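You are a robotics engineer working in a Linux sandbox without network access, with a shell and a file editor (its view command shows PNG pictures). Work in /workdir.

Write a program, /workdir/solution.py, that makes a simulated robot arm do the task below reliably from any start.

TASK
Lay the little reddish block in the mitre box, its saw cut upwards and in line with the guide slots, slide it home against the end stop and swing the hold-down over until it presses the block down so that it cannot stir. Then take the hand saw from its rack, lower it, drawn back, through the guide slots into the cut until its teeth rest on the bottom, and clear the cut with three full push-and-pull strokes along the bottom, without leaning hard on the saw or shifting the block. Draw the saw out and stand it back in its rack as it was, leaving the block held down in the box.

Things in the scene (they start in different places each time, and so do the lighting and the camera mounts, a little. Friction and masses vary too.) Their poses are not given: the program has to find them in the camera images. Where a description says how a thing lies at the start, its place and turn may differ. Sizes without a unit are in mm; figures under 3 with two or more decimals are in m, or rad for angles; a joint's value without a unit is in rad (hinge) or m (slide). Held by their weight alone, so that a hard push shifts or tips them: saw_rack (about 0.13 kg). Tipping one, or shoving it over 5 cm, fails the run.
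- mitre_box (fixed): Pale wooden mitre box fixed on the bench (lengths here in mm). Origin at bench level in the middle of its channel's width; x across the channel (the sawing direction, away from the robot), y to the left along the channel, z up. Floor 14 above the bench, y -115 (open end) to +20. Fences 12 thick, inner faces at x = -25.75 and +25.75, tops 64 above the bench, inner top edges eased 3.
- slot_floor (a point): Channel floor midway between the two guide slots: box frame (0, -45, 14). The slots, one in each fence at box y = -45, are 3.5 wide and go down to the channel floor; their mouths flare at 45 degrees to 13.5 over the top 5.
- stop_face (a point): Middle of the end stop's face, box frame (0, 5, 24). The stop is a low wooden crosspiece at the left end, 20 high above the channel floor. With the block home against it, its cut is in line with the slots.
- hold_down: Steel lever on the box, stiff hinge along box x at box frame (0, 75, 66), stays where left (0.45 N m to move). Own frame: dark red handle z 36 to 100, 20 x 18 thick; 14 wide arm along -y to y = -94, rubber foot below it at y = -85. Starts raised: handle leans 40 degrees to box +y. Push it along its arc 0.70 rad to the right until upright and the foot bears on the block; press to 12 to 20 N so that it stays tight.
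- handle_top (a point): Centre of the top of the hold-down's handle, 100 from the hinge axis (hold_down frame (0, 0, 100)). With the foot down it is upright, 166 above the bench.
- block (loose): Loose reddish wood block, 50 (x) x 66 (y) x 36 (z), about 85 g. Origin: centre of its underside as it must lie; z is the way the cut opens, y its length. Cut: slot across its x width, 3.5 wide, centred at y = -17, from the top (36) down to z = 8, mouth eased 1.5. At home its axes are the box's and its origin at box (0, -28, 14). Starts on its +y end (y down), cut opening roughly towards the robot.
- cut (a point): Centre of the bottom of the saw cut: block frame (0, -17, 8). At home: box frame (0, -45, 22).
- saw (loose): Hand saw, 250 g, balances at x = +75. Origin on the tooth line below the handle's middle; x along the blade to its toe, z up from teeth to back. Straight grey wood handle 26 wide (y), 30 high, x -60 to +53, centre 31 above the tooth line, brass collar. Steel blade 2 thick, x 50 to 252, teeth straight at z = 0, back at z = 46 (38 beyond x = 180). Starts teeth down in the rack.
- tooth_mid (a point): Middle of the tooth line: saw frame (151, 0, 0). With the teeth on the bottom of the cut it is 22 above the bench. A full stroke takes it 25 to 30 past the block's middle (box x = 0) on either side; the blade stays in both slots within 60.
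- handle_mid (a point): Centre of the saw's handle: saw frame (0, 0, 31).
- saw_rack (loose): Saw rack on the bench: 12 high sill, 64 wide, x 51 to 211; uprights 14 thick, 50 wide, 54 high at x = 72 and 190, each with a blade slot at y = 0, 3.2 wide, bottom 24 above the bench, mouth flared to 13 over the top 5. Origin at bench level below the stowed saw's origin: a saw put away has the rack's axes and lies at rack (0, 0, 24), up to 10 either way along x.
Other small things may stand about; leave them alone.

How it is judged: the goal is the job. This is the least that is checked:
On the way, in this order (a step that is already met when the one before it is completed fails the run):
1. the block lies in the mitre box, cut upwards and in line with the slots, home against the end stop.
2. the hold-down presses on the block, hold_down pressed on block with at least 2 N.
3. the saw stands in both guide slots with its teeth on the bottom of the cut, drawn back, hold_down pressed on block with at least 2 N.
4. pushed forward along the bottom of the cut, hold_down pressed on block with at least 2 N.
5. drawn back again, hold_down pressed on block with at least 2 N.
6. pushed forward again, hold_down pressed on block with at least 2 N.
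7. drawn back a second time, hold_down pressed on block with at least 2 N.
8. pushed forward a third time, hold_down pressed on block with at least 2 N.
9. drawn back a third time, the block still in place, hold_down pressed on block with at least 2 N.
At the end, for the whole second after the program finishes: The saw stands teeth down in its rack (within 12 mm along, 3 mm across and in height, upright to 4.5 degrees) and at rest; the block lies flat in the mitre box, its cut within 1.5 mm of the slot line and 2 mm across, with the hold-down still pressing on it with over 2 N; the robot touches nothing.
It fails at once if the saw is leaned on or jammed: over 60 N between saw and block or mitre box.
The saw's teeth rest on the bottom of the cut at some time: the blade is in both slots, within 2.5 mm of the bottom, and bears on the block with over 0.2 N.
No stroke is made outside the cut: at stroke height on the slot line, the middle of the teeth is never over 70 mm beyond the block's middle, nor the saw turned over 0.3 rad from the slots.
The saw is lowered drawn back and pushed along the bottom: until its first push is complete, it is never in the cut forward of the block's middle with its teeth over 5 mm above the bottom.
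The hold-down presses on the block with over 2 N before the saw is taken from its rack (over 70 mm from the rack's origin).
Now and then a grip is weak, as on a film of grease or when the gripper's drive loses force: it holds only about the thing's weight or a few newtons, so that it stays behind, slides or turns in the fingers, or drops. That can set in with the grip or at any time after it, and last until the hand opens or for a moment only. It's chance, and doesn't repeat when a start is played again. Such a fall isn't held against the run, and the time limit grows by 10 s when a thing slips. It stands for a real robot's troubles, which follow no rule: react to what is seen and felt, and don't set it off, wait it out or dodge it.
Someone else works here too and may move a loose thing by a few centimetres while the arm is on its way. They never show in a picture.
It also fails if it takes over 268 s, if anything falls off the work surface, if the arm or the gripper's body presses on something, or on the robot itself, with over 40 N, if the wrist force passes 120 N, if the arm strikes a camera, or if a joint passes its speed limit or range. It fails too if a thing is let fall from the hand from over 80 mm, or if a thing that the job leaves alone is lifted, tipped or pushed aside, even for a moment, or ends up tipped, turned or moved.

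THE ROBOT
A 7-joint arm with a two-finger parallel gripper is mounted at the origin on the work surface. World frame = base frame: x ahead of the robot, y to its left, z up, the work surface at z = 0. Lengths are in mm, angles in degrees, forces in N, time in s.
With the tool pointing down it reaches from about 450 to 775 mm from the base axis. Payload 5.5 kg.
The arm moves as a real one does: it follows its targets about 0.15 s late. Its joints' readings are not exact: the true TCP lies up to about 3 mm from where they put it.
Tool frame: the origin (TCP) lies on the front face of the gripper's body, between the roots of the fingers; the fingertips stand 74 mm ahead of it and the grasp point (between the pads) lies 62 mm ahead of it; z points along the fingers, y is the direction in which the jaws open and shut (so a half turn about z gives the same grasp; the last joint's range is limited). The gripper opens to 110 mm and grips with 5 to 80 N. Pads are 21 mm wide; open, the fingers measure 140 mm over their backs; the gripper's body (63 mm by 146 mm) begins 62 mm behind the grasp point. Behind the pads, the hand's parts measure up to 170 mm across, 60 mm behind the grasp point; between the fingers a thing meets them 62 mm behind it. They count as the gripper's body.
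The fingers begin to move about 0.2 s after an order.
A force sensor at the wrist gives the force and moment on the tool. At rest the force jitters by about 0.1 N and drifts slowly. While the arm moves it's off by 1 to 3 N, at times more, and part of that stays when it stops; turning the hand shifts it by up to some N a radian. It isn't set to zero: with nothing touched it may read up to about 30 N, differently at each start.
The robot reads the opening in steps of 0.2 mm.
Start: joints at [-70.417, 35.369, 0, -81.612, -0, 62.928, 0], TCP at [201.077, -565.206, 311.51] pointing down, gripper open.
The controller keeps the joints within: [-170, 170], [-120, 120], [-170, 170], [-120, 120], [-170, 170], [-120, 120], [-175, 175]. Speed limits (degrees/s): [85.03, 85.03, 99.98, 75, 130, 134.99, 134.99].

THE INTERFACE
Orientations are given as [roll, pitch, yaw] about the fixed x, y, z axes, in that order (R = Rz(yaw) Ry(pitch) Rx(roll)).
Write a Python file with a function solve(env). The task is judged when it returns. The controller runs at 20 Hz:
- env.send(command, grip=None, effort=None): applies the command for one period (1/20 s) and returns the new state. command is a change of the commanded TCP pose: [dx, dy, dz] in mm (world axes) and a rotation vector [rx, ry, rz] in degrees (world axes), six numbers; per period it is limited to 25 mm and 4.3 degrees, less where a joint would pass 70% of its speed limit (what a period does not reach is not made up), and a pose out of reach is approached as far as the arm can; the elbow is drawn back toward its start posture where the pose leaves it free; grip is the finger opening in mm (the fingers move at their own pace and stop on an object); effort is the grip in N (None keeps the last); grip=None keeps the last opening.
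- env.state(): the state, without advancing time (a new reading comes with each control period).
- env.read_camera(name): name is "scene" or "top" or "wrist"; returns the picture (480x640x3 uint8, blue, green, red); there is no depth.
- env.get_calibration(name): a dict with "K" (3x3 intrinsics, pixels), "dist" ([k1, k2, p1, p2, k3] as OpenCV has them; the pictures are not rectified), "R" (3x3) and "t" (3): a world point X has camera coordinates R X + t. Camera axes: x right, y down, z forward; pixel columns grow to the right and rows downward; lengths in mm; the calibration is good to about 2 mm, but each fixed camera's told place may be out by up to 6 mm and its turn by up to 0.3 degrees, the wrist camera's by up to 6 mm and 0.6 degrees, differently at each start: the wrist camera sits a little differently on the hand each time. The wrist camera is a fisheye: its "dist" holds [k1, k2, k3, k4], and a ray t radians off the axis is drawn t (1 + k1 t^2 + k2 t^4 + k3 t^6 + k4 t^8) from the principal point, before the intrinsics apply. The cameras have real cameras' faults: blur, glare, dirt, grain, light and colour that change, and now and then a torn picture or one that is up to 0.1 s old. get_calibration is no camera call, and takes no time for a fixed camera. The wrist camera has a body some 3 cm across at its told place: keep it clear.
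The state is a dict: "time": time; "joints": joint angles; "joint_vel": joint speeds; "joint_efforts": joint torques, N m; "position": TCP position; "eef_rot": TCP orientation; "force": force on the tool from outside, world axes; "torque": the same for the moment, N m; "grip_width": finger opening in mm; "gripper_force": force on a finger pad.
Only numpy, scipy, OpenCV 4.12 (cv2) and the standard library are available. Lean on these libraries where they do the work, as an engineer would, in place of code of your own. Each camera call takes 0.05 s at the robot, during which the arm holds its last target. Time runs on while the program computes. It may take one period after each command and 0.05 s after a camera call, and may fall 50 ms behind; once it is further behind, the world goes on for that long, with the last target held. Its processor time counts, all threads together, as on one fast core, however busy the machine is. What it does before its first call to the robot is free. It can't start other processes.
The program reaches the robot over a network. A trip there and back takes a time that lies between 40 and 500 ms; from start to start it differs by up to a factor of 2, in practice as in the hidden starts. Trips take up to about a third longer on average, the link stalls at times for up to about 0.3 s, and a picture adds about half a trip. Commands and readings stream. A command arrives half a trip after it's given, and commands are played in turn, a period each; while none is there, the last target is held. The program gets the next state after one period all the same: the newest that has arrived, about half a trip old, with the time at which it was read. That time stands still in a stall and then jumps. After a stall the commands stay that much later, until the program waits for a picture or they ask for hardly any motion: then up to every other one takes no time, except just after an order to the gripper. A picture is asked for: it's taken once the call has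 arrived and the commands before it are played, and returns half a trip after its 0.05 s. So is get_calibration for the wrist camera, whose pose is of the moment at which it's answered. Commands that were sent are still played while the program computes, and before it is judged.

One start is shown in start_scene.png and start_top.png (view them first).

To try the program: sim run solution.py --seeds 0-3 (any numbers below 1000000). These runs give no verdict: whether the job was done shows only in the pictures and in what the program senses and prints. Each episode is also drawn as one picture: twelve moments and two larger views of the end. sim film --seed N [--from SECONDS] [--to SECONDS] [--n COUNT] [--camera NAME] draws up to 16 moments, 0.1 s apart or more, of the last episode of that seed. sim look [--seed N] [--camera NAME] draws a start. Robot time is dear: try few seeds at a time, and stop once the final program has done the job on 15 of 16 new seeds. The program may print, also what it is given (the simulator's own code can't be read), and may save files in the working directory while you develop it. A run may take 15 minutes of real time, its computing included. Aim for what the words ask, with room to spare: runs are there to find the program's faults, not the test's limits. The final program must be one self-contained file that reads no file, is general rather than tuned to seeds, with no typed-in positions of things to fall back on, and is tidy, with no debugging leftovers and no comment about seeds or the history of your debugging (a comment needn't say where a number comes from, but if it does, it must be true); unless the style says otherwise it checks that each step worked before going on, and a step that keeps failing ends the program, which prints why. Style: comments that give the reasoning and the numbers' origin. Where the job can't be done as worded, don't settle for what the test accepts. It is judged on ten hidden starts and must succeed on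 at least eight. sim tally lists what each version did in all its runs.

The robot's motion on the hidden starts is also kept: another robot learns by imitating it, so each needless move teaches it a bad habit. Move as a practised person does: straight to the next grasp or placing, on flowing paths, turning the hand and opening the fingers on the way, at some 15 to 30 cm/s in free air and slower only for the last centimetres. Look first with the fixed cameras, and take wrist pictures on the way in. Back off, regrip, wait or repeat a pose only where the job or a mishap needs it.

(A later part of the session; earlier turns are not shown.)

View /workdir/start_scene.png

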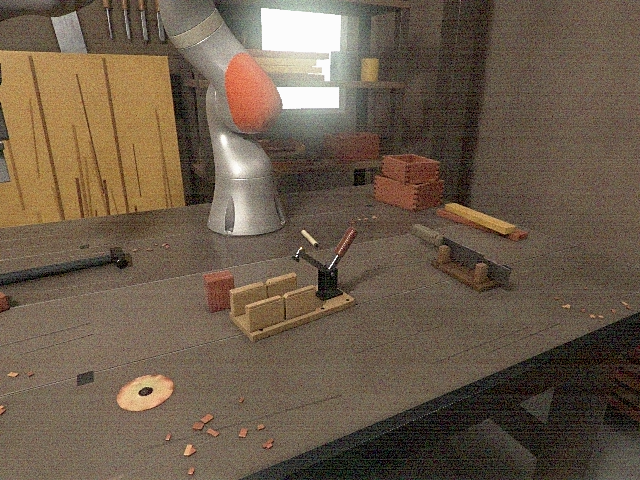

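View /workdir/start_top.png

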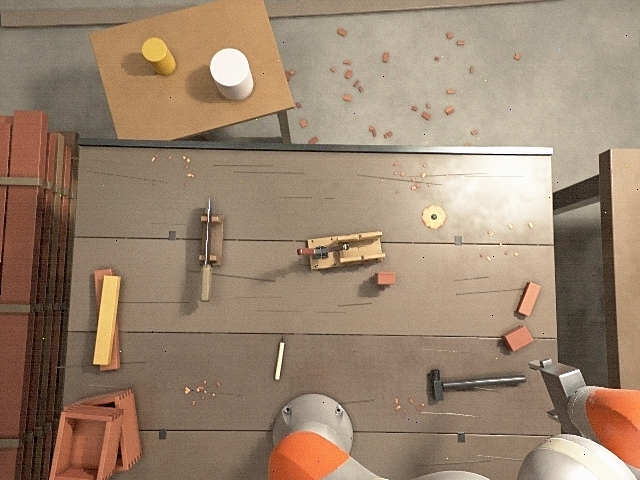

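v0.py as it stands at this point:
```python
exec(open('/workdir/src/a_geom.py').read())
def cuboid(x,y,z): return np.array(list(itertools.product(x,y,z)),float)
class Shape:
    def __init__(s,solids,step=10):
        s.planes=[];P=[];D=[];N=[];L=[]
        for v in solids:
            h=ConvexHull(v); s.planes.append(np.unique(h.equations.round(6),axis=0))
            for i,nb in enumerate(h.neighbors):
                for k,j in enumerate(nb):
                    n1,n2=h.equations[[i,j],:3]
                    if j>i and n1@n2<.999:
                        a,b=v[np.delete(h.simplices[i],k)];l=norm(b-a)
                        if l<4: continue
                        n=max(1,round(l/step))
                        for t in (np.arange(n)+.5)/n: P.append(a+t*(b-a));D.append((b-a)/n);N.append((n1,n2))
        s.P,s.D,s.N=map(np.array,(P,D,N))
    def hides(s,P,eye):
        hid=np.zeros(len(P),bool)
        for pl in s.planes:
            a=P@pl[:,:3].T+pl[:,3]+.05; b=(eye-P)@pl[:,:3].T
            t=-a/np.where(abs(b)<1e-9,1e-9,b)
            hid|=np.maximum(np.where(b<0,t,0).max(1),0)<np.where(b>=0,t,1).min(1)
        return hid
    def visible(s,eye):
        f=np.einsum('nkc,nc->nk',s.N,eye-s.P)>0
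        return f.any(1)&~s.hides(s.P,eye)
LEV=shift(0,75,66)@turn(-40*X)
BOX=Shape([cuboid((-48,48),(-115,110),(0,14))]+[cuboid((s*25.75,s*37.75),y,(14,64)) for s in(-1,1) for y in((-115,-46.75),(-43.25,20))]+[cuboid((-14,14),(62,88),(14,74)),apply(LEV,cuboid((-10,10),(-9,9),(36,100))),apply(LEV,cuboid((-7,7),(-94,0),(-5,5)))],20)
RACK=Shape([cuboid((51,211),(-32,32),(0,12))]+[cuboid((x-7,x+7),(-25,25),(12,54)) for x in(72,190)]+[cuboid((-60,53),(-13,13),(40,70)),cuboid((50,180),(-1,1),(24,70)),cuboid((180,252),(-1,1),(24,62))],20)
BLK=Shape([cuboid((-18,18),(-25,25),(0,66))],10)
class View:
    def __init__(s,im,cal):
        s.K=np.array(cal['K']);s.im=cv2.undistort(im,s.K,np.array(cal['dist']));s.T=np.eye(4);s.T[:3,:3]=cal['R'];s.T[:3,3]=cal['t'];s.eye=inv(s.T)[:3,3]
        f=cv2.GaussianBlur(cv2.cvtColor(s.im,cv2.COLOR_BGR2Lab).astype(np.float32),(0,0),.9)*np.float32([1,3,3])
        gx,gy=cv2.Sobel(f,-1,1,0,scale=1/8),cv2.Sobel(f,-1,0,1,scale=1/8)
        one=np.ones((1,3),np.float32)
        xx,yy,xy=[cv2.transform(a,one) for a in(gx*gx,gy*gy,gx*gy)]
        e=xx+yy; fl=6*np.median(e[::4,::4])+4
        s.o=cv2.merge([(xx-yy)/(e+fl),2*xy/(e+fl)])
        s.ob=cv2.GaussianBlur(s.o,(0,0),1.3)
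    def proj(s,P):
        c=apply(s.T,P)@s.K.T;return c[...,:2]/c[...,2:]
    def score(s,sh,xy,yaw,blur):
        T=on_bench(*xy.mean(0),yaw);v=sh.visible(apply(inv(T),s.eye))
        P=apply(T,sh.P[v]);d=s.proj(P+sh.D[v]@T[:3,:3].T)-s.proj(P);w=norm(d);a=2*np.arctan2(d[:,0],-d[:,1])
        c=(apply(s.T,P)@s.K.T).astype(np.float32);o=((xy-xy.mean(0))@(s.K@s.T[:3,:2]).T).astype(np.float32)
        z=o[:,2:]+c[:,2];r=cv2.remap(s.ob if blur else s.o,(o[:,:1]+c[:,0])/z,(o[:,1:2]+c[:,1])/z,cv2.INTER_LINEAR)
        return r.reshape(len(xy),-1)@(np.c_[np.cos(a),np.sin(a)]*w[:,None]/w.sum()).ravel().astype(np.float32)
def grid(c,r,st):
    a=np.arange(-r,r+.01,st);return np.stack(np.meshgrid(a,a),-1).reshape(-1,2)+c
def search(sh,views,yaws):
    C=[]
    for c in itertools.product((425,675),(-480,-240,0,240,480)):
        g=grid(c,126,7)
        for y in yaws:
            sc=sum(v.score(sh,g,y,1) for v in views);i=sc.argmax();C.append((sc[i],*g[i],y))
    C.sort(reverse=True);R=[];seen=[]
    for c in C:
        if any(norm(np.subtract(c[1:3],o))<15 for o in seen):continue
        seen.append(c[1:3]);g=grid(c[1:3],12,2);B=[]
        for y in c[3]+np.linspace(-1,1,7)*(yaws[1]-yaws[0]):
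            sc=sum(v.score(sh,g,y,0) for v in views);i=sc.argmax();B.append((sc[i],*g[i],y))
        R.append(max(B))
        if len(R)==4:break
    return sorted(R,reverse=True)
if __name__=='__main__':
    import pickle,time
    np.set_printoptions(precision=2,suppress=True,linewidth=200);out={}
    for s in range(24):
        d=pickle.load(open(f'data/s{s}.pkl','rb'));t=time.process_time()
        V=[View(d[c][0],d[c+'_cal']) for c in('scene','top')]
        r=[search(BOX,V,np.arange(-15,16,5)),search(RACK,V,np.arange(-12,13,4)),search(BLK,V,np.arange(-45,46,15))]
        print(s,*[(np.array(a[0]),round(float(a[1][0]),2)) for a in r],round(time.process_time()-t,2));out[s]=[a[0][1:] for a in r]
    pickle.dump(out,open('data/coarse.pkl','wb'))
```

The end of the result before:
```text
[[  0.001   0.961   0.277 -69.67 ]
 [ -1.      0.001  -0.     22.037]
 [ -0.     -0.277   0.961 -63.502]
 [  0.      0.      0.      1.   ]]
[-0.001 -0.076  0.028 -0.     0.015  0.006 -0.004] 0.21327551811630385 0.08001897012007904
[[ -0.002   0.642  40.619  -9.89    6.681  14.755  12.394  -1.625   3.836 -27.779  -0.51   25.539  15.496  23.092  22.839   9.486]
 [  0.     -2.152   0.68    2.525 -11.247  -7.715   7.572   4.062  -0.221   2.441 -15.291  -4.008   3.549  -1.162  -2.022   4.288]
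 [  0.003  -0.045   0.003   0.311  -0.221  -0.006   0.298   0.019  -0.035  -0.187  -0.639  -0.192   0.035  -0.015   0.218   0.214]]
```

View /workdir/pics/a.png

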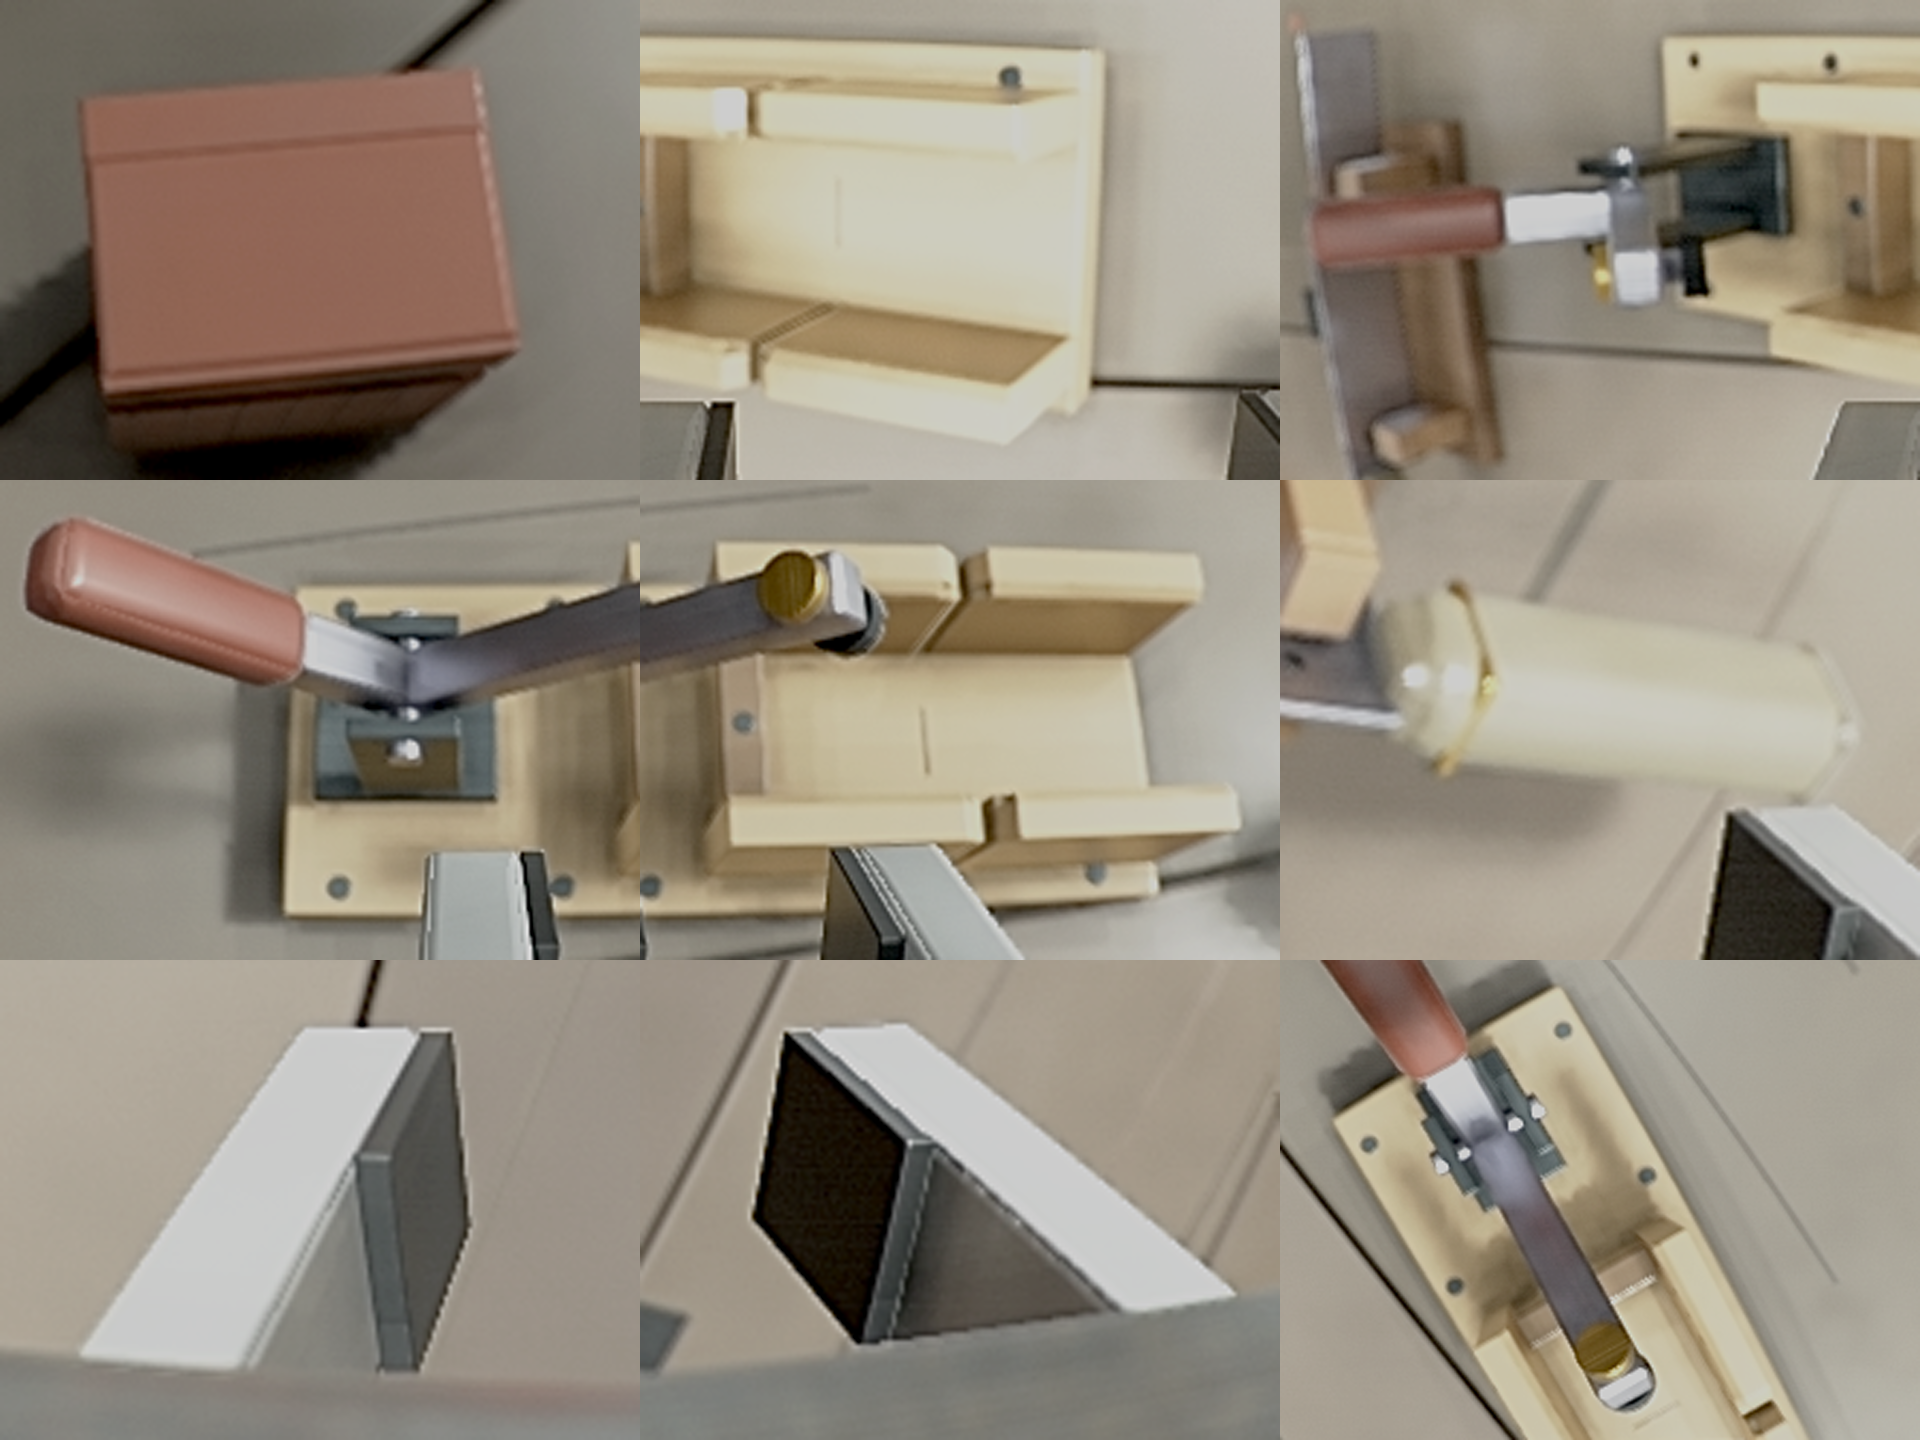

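```bash
cd /workdir; cat > src/c_shapes.py <<'E'

# ---------------------------------------------------------------- shapes
# Sizes are from the task's description, except those marked "measured" (in wrist pictures).


def cuboid(x, y, z):
    return np.array(list(itertools.product(x, y, z)), float)


class Shape:
    """A union of convex solids, with its edges cut into short pieces to look for in pictures."""

    def __init__(self, solids, piece=10.0):
        self.planes, mids, spans, normals = [], [], [], []
        for corners in solids:
            hull = ConvexHull(corners)
            self.planes.append(np.unique(hull.equations.round(6), axis=0))
            for i, k in np.argwhere(hull.neighbors > np.arange(hull.nsimplex)[:, None]):
                pair = hull.equations[[i, hull.neighbors[i, k]], :3]
                a, b = corners[hull.simplices[i, [k - 1, k - 2]]]
                if pair[0] @ pair[1] < 0.95 and norm(b - a) > 5.0:
                    n = max(1, round(norm(b - a) / piece))
                    mids += [a + (b - a) * (j + 0.5) / n for j in range(n)]
                    spans += [(b - a) / n] * n
                    normals += [pair] * n
        mids, spans, normals = np.array(mids), np.array(spans), np.array(normals)
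        # Where a face runs on flush into another solid, or is buried in it, no edge shows.
        n1, n2 = normals[:, 0], normals[:, 1]
        cos = np.sum(n1 * n2, axis=1, keepdims=True)
        past1, past2, outside = (self.distance(mids + d) < 0 for d in (
            n2 - (cos + 0.1) * n1, n1 - (cos + 0.1) * n2, 0.3 * (n1 + n2)))
        real = ~(past1 | past2) | (outside & ~(past1 & past2))
        self.mids, self.spans, self.normals = mids[real], spans[real], normals[real]

    def distance(self, points):
        """Distance from the shape (too small near corners, negative inside)."""
        return np.min([(points @ p[:, :3].T + p[:, 3]).max(axis=-1) for p in self.planes], axis=0)

    def hides(self, points, eye):
        hidden = np.zeros(len(points), bool)
        for p in self.planes:
            height = p[:, :3] @ points.T + p[:, 3:] + 0.05  # shrunk, not to hide its own edges
            rate = p[:, :3] @ (eye - points).T + 1e-9
            t = -height / rate
            hidden |= (np.where(rate < 0, t, 0).max(axis=0, initial=0)
                       < np.where(rate > 0, t, 1).min(axis=0, initial=1))
        return hidden


def fence_half(side, end, slot):
    """The part of a fence between one end and the slot, with its eased edge and flared mouth."""
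    back = np.sign(end - slot)
    inner, outer = 25.75 * side, 37.75 * side
    return np.vstack([cuboid((inner, outer), (end, slot), (14, 59)),
                      cuboid((inner, outer), (end, slot + 2 * back), (61,)),
                      cuboid((inner + 3 * side, outer), (end, slot + 5 * back), (64,))])


def upright_half(x, side):
    return np.vstack([cuboid((x - 7, x + 7), (1.6 * side, 25 * side), (12, 49)),
                      cuboid((x - 7, x + 7), (6.5 * side, 25 * side), (54,))])


def handle_section(x, half_width, half_height, bevel):
    return np.vstack([cuboid((x,), (-w, w), (31 - h, 31 + h)) for w, h in (
        (half_width, half_height - bevel), (half_width - bevel, half_height))])


def hand_shape(opening):
    """The gripper's body, fingers and pads (the pads' 3 mm thickness is measured)."""
    solids = [cuboid((-31.5, 31.5), (-73, 73), (-70, 0))]
    for side in (-1, 1):
        face, root, back = side * (opening / 2 + np.array([0, 3, 15]))
        solids += [cuboid((-10.5, 10.5), (root, back), (0, 74)),
                   cuboid((-10.5, 10.5), (face, root), (50, 74))]
    return Shape(solids, piece=8.0)


BOX = Shape([cuboid((-48, 48), (-115, 110), (0, 14)),  # base plate, measured
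             cuboid((-25.75, 25.75), (5, 20), (14, 34)),  # end stop
             cuboid((-22, 22), (50, 100), (14, 18)),  # foot of the hinge's bracket, measured
             *[cuboid((11 * s, 16 * s), (62, 88), (18, 74)) for s in (-1, 1)],  # cheeks, measured
             *[fence_half(s, *y) for s in (-1, 1) for y in ((-115, -46.75), (20, -43.25))]])
LEVER = Shape([cuboid((-10, 10), (-9, 9), (36, 100)),
               cuboid((-7, 7), (-6, 6), (6, 36)),  # shank, measured
               cuboid((-7, 7), (-94, 6), (-6, 6))])  # the arm's height is measured
BLOCK = Shape([cuboid((-25, 25), (-33, 33), (0, 8)),
               cuboid((-25, 25), (-33, -18.75), (8, 36)),
               cuboid((-25, 25), (-15.25, 33), (8, 36))], piece=8.0)
SAW_SOLIDS = [np.vstack([handle_section(-60, 13, 15, 4), handle_section(40, 13, 15, 4),
                         handle_section(53, 8, 11, 3)]),  # bevels and taper measured
              cuboid((50, 180), (-1, 1), (0, 46)), cuboid((180, 252), (-1, 1), (0, 38))]
RACK_SOLIDS = [cuboid((51, 211), (-32, 32), (0, 12)),
               *[upright_half(x, s) for x in (72, 190) for s in (-1, 1)]]
STOWED = shift(z=24)  # the saw in the rack's frame
SAW, RACK = Shape(SAW_SOLIDS), Shape(RACK_SOLIDS)
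FULL_RACK = Shape(RACK_SOLIDS + [apply(STOWED, s) for s in SAW_SOLIDS])

E
cat > src/d_vision.py <<'E'

# ---------------------------------------------------------------- pictures


def grid(radius, step, dimensions=2):
    """Offsets on a square (level) or cubic grid."""
    ticks = step * np.arange(-(radius // step), radius // step + 1)
    return np.stack(np.meshgrid(ticks, ticks, ticks if dimensions == 3 else [0.0]), -1).reshape(-1, 3)


class Lens:
    """Turns a camera's pictures into those of a pinhole camera."""

    def __init__(self, calibration):
        K, dist = np.array(calibration["K"], float), np.array(calibration["dist"], float)
        self.K = K.copy()
        if len(dist) == 4:  # straightened out, the fisheye's picture needs a larger frame
            self.K[:2, 2] += 60, 50
            self.maps = cv2.fisheye.initUndistortRectifyMap(K, dist, np.eye(3), self.K, (760, 540), cv2.CV_32FC1)
        else:
            self.maps = cv2.initUndistortRectifyMap(K, dist, None, self.K, (640, 480), cv2.CV_32FC1)
        filled = cv2.remap(np.ones((480, 640), np.uint8), *self.maps, cv2.INTER_NEAREST)
        self.valid = cv2.erode(filled, np.ones((13, 13), np.uint8), borderValue=0)


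def sample(image, pixels, how=cv2.INTER_LINEAR):
    return cv2.remap(image, pixels.astype(np.float32), None, how)


class Picture:
    """A straightened picture and its edges, which change less with the light than colours do."""

    def __init__(self, camera, lens, image):
        self.camera, self.K, self.valid = camera, lens.K, lens.valid
        image = cv2.remap(image, *lens.maps, cv2.INTER_LINEAR, borderMode=cv2.BORDER_REPLICATE)
        # Hue counts three times as much as lightness, because shadows' edges have little of it.
        lab = cv2.transform(cv2.cvtColor(image, cv2.COLOR_BGR2Lab).astype(np.float32), np.diag([1.0, 3, 3]))
        self.lab = cv2.GaussianBlur(lab, (5, 5), 0.8)
        gx, gy = (cv2.Sobel(self.lab, -1, *d, scale=1 / 8) for d in ((1, 0), (0, 1)))
        xx, yy, xy = (cv2.transform(a, np.ones((1, 3))) for a in (gx * gx, gy * gy, gx * gy))
        self.grain = float(np.median((xx + yy)[::4, ::4]))
        # Edge directions as doubled angles (so either side may be the brighter), of a length
        # that nears 1 once an edge stands clear of the grain.
        scale = 1 / (xx + yy + 6 * self.grain + 4)
        self.edges = cv2.merge([(xx - yy) * scale, 2 * xy * scale])
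        self.spread_edges = cv2.GaussianBlur(self.edges, (0, 0), 1.3)


# ---------------------------------------------------------------- what is known of the scene

FRAMES = ("scene", "top", "hand", "wrist", "box", "lever", "block", "rack", "saw")
RESTING = (10, 10, 0.1, 0.05, 0.05, 5)  # doubt about a thing found lying on a level surface


class World:
    """Poses of cameras and things and the joints' reading errors, all in one Kalman filter.

    The cameras' mounts and the arm are each out by several mm, while block and blade have
    0.75 mm of play. Fitting all the errors together to the edges of known shapes, the
    gripper's own among them, ties the things to the hand far better than that.
    """

    def __init__(self):
        self.local, self.parent = {"hand": np.eye(4)}, {"hand": None}
        self.shapes = {"box": BOX, "lever": LEVER, "block": BLOCK, "rack": RACK, "saw": SAW}
        self.slot = {name: slice(7 + 6 * i, 13 + 6 * i) for i, name in enumerate(FRAMES)}
        self.joint_error = np.zeros(7)
        self.cov = np.eye(7 + 6 * len(FRAMES))
        self.cov[:7, :7] *= 0.1 ** 2  # 0.1 degree a joint makes some 2 mm at the TCP

    def put(self, name, pose, doubt, parent=None):
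        """Start afresh with a pose in its parent's frame and standard deviations in its own."""
        self.local[name], self.parent[name] = pose, parent
        s = self.slot[name]
        self.cov[s, :] = self.cov[:, s] = 0
        self.cov[s, s] = np.diag(np.square(doubt))

    def lay(self, name, pose, doubt=RESTING):
        """As put(), for a thing lying free, with the doubt given in world axes."""
        self.put(name, pose, doubt)
        s, R = self.slot[name], np.kron(np.eye(2), pose[:3, :3])
        self.cov[s, s] = R.T @ self.cov[s, s] @ R

    def set_hand(self, joints, opening):
        pose, self.jacobian = kinematics(joints + self.joint_error)
        self.put("hand", pose, [0.25] * 3 + [0.04] * 3)  # what fixed joint errors don't explain
        self.shapes["hand"] = hand_shape(opening)

    def pose(self, name):
        parent = self.parent[name]
        return self.pose(parent) @ self.local[name] if parent else self.local[name]

    def projection(self, picture):
        return picture.K @ inv(self.pose(picture.camera))[:3]

    def project(self, picture, points):
        P = self.projection(picture)
        h = points @ P[:, :3].T + P[:, 3]
        return h[..., :2] / np.maximum(h[..., 2:], 1.0)

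    def edges_in(self, picture, shape, pose, screens=(), every=1):
        """The edge pieces that face the camera and are not hidden by the things named in screens:
        their middles in the world and in the picture, and their spans in the picture."""
        eye = self.pose(picture.camera)[:3, 3]
        own_eye = apply(inv(pose), eye)
        facing = np.einsum("nkc,nc->nk", shape.normals, own_eye - shape.mids).max(axis=1) > 0
        i = np.flatnonzero(facing)[::every]
        i = i[~shape.hides(shape.mids[i], own_eye)]
        for name in screens:
            back = inv(self.pose(name))
            i = i[~self.shapes[name].hides(apply(back @ pose, shape.mids[i]), apply(back, eye))]
        points = apply(pose, shape.mids[i])
        half = shape.spans[i] @ pose[:3, :3].T / 2
        start, middle, end = self.project(picture, np.stack([points - half, points, points + half]))
        return points, middle, end - start

    def match(self, picture, shape, pose, offsets, screens=(), coarse=False):
        """How well the shape's edges lie on the picture's (-1 to 1), for each offset of the pose."""
        points, _, spans = self.edges_in(picture, shape, pose, screens, 3 if coarse else 1)
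        if len(points) < 5:
            return np.zeros(len(offsets))
        P = self.projection(picture)
        h, dh = np.float32(points @ P[:, :3].T + P[:, 3]), np.float32(offsets @ P[:, :3].T)
        u, v, w = (dh[:, [k]] + h[:, k] for k in range(3))
        found = cv2.remap(picture.spread_edges if coarse else picture.edges, u / w, v / w,
                          cv2.INTER_NEAREST if coarse else cv2.INTER_LINEAR)
        angle = 2 * np.arctan2(spans[:, 0], -spans[:, 1])
        wanted = np.c_[np.cos(angle), np.sin(angle)] * norm(spans, keepdims=True) / norm(spans).sum()
        return found.reshape(len(offsets), -1) @ np.float32(wanted.ravel())

    def best_match(self, pictures, shape, pose, offsets, yaws, **how):
        """Best (score, pose) among the offsets and the turns about the shape's middle."""
        middle = apply(pose, shape.mids.mean(axis=0))
        best = (-np.inf, pose)
        for yaw in yaws:
            turned = shift(*middle) @ turn(yaw * Z) @ shift(*-middle) @ pose
            scores = np.mean([self.match(p, shape, turned, offsets, **how) for p in pictures], axis=0)
            if scores.max() > best[0]:
                best = (scores.max(), shift(*offsets[scores.argmax()]) @ turned)
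        return best

    def measure(self, picture, name, screens, reach):
        """For each visible edge piece: how the filter's state moves it across the picture, its
        standard deviation, and the offsets and weights of the three strongest edges near it."""
        points, pixels, spans = self.edges_in(picture, self.shapes[name], self.pose(name),
                                              [s for s in screens if s != name])
        column, row = np.clip(pixels, 0, np.array(picture.valid.shape[::-1]) - 1).astype(int).T
        keep = (picture.valid[row, column] > 0) & (norm(spans) > 1.5)
        if not keep.any():
            return None
        points, pixels, spans = points[keep], pixels[keep], spans[keep]
        across = spans[:, ::-1] * (1, -1) / norm(spans, keepdims=True)
        steps = np.arange(-reach - 2, reach + 3)
        line = pixels[:, None] + steps[:, None] * across[:, None]
        profile = np.mean([sample(picture.lab, line + t * spans[:, None])
                           for t in np.linspace(-0.4, 0.4, 5)], axis=0)
        slope = norm(profile[:, 2:] - profile[:, :-2]) / 2
        left, here, right = slope[:, :-2], slope[:, 1:-1], slope[:, 2:]
        peak = (here > left) & (here >= right)
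        weight = peak * here ** 2 / (here ** 2 + 3 * picture.grain + 16)
        offset = steps[2:-2] + peak * 0.5 * (right - left) / np.maximum(2 * here - left - right, 1e-6)
        top = np.argsort(-weight, axis=1)[:, :3]

        P = self.projection(picture)
        depth = points @ P[2, :3] + P[2, 3]
        gain = (across @ P[:2, :3] - np.sum(across * pixels, axis=1)[:, None] * P[2, :3]) / depth[:, None]
        H = np.zeros((len(points), len(self.cov)))
        for frame, sign in ((name, 1), (picture.camera, -1)):
            while frame:
                T = self.pose(frame)
                rows = sign * np.c_[gain, np.radians(np.cross(points - T[:3, 3], gain))]
                H[:, self.slot[frame]] += rows @ np.kron(np.eye(2), T[:3, :3])
                if frame == "hand":
                    H[:, :7] += rows @ self.jacobian
                frame = self.parent[frame]
        # Generous, since the pieces of one edge share their errors: a pixel, and 0.6 mm of shape.
        sigma = np.hypot(1.0, 0.6 * norm(gain))
        return H, sigma, np.take_along_axis(offset, top, 1), np.take_along_axis(weight, top, 1)

    def fit(self, pictures, names, screens=(), reach=6):
        """Update the filter from the named things' edges, which must be within reach (pixels).

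        Which picture edge belongs to a piece is left open at first and decided gradually, so
        that grain lines and shadows lose out against the edges that agree with each other.
        """
        prior, total = np.linalg.inv(self.cov), np.zeros(len(self.cov))
        for radius, widths in ((reach, np.geomspace(reach / 1.5, 1.2, 6)), (3, (1.2, 1.0, 0.8, 0.8))):
            found = [m for p in pictures for n in names if (m := self.measure(p, n, screens, radius))]
            if not found:
                return
            H, sigma, offset, weight = (np.concatenate(part) for part in zip(*found))
            step = np.zeros(len(self.cov))
            for width in widths:
                share = weight * np.exp(-0.5 * ((offset - (H @ step)[:, None]) / width) ** 2) + 1e-9
                target = (share * offset).sum(axis=1) / share.sum(axis=1)
                trust = share.sum(axis=1) / (share.sum(axis=1) + 0.3) / sigma ** 2
                information = prior + (H.T * trust) @ H
                step = np.linalg.solve(information, H.T @ (trust * target) - prior @ total)
            total += step
            self.joint_error = self.joint_error + step[:7]
            for name in self.local:
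                self.local[name] = self.local[name] @ twist(step[self.slot[name]])
            self.cov = np.linalg.inv(information)

    def find_wrist_mount(self, picture):
        """The gripper is so near the camera that 6 mm are some 30 pixels: search before fitting."""
        hand = seen = self.pose("hand")
        for offsets, coarse in ((grid(7, 0.7, 3), True), (grid(1.2, 0.3, 3), False)):
            _, seen = self.best_match([picture], self.shapes["hand"], seen, offsets, [0], coarse=coarse)
        self.local["wrist"] = inv(seen) @ hand @ self.local["wrist"]
        self.fit([picture], ["hand"])

E
cat > dev.py <<'E'
import os;os.environ['OMP_NUM_THREADS']='1';os.environ['OPENBLAS_NUM_THREADS']='1'
for f in('a_geom','b_arm','c_shapes','d_vision'): exec(open(f'/workdir/src/{f}.py').read())
import pickle,time
np.set_printoptions(precision=2,suppress=True,linewidth=200)
def calpose(c):
    T=np.eye(4);T[:3,:3]=c['R'];T[:3,3]=c['t'];return inv(T)
def overlay(W,p,lens,im,names,screens=(),zoom=2):
    m=cv2.remap(im,*lens.maps,cv2.INTER_LINEAR);m=(255*(m/255.)**.8).astype(np.uint8);m=cv2.resize(m,None,fx=zoom,fy=zoom,interpolation=cv2.INTER_CUBIC)
    for n in names:
        _,u,d=W.edges_in(p,W.shapes[n],W.pose(n),[s for s in screens if s!=n])
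        for a,b in zip(u-.25*d,u+.25*d):
            if abs(a).max()<2000 and abs(b).max()<2000: cv2.line(m,*[tuple((((x+.5)*zoom-.5)*16).astype(int).tolist()) for x in(a,b)],(0,255,0),1,cv2.LINE_AA,4)
    return m
def vec(T): return difference(T,np.eye(4))
E
cat > t1.py <<'E'
from dev import *
D=pickle.load(open('data/ex_642.pkl','rb'))
W=World();L={c:Lens(D[c+'_cal']) for c in('scene','top','wrist')}
for c in('scene','top'):W.put(c,calpose(D[c+'_cal']),[3]*3+[.2]*3)
W.set_hand(D['s0']['joints'],110.568);M=inv(W.pose('hand'))@calpose(D['wrist_cal']);W.put('wrist',M,[3]*3+[.35]*3,'hand')
box,rack,blk=D['poses'];ST=np.eye(4);ST[:3,:3]=np.c_[Y,-Z,-X];ST[:3,3]=18,0,33
W.lay('box',box);W.lay('rack',rack);W.lay('block',blk@ST);W.put('saw',STOWED,(3,.4,.2,1,.1,.3),'rack');W.put('lever',shift(0,75,66)@turn(-40*X),(.1,.1,.1,1,.1,.1),'box')
F=[Picture(c,L[c],D[c]) for c in('scene','top')];ALL=['box','lever','rack','saw','block']
t=time.time();W.fit(F,ALL,ALL,3);print(time.time()-t)
def show(): print(difference(W.local['wrist'],M),W.joint_error,vec(W.pose('box'))[[0,1,5]],vec(W.pose('rack'))[[0,1,5]],vec(W.local['saw']))
show();ims=[]
for i,(tag,im,s) in enumerate(D['pics']):
    t=time.time();W.set_hand(s['joints'],s['grip_width']);p=Picture('wrist',L['wrist'],im)
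    if i==0: W.find_wrist_mount(p)
    else: W.fit([p],ALL+['hand'],ALL+['hand'])
    print(i,round(time.time()-t,3),end=' ');show();ims.append(overlay(W,p,L['wrist'],im,ALL+['hand'],ALL+['hand']))
cv2.imwrite('pics/a.png',np.vstack([np.hstack([ims[i][250:1000,100:1400] for i in r]) for r in((2,4),(8,13))]))
E
python3 t1.py
```

View /workdir/pics/a.png

```text
0.03416848182678223
[0. 0. 0. 0. 0. 0.] [0. 0. 0. 0. 0. 0. 0.] [640.64  -2.08  -7.58] [479.61 309.17  -5.17] [ 3.54  0.02 23.92  0.84  0.02  0.1 ]
0 0.057 [-5.76 -3.08  0.32  0.13  0.01  0.15] [0. 0. 0. 0. 0. 0. 0.] [640.64  -2.08  -7.58] [479.61 309.17  -5.17] [ 3.54  0.02 23.92  0.84  0.02  0.1 ]
1 0.049 [-5.8  -2.55  0.33  0.18  0.06 -0.04] [ 0.05  0.    0.03  0.02 -0.05 -0.02 -0.05] [640.46  -2.    -7.65] [479.89 309.42  -5.26] [ 3.53  0.02 23.91  0.84  0.03  0.1 ]
2 0.044 [-5.69 -2.6   0.34  0.2  -0.02 -0.02] [ 0.05  0.01  0.03  0.02 -0.05 -0.02 -0.04] [640.62  -2.36  -7.65] [480.   309.03  -5.25] [ 3.54  0.02 23.91  0.83  0.03  0.1 ]
3 0.041 [-6.01 -3.04  0.31  0.01  0.14 -0.01] [ 0.04  0.03  0.02 -0.01  0.13  0.1  -0.05] [639.65  -2.44  -7.59] [479.01 308.94  -5.25] [ 3.54  0.02 23.91  0.82  0.03  0.1 ]
4 0.054 [-6.02 -3.15  0.25 -0.04  0.13  0.  ] [ 0.07 -0.02  0.12 -0.01  0.14  0.2  -0.07] [639.66  -0.79  -7.54] [480.41 310.62  -5.36] [ 3.5  -0.07 23.86  0.72  0.05  0.07]
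5 0.043 [-5.96 -3.08  0.11  0.14  0.    0.12] [ 0.1  -0.07  0.18 -0.    0.18  0.25 -0.02] [640.83  -0.36  -7.61] [482.25 310.99  -5.43] [ 3.51 -0.07 23.84  0.71  0.05  0.07]
6 0.051 [-5.97 -3.15 -0.01  0.15 -0.05  0.16] [ 0.12 -0.08  0.18  0.    0.19  0.24 -0.03] [641.46  -0.27  -7.65] [483.12 311.11  -5.45] [ 3.5  -0.07 23.84  0.71  0.05  0.07]
7 0.046 [-6.06 -3.   -0.01  0.21 -0.    0.17] [ 0.12 -0.07  0.19 -0.02  0.22  0.24  0.01] [641.35  -0.01  -7.65] [483.07 311.46  -5.48] [ 3.51 -0.07 23.84  0.71  0.06  0.07]
8 0.05 [-6.   -3.03 -0.    0.2  -0.03  0.17] [ 0.12 -0.08  0.17 -0.    0.21  0.23  0.  ] [641.66  -0.4   -7.67] [483.67 310.41  -5.55] [ 3.59 -0.04 23.84  0.69  0.05  0.09]
9 0.048 [-6.   -3.09  0.01  0.17 -0.04  0.18] [ 0.13 -0.07  0.16  0.01  0.22  0.23  0.  ] [641.85  -0.38  -7.67] [483.92 310.57  -5.56] [ 3.57 -0.05 23.85  0.7   0.05  0.1 ]
10 0.042 [-5.97 -3.01  0.11  0.18 -0.01  0.16] [ 0.12  0.01  0.13  0.12  0.26  0.22 -0.  ] [642.72  -0.83  -7.71] [484.93 308.99  -5.36] [ 4.04 -0.28 23.93  0.14 -0.02 -0.2 ]
11 0.039 [-5.96 -3.    0.15  0.18 -0.01  0.16] [ 0.12  0.05  0.15  0.19  0.24  0.22 -0.  ] [643.24  -0.89  -7.7 ] [485.46 308.75  -5.33] [ 4.   -0.25 23.94  0.16 -0.03 -0.23]
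12 0.04 [-5.98 -2.99  0.14  0.19 -0.    0.16] [ 0.11  0.06  0.15  0.2   0.24  0.22 -0.01] [643.25  -0.95  -7.7 ] [485.45 308.58  -5.3 ] [ 3.89 -0.27 23.94  0.17 -0.02 -0.22]
13 0.039 [-5.97 -2.95  0.19  0.19  0.01  0.14] [ 0.1   0.05  0.16  0.2   0.26  0.21 -0.03] [643.29  -0.9   -7.68] [485.31 308.65  -5.31] [ 3.99 -0.27 23.95  0.22 -0.03 -0.19]
14 0.044 [-6.01 -3.02  0.16  0.17  0.04  0.15] [ 0.11  0.05  0.1   0.18  0.26  0.19 -0.04] [643.1   -1.28  -7.69] [485.27 308.19  -5.37] [ 4.04 -0.18 23.89  0.21 -0.03 -0.19]
```

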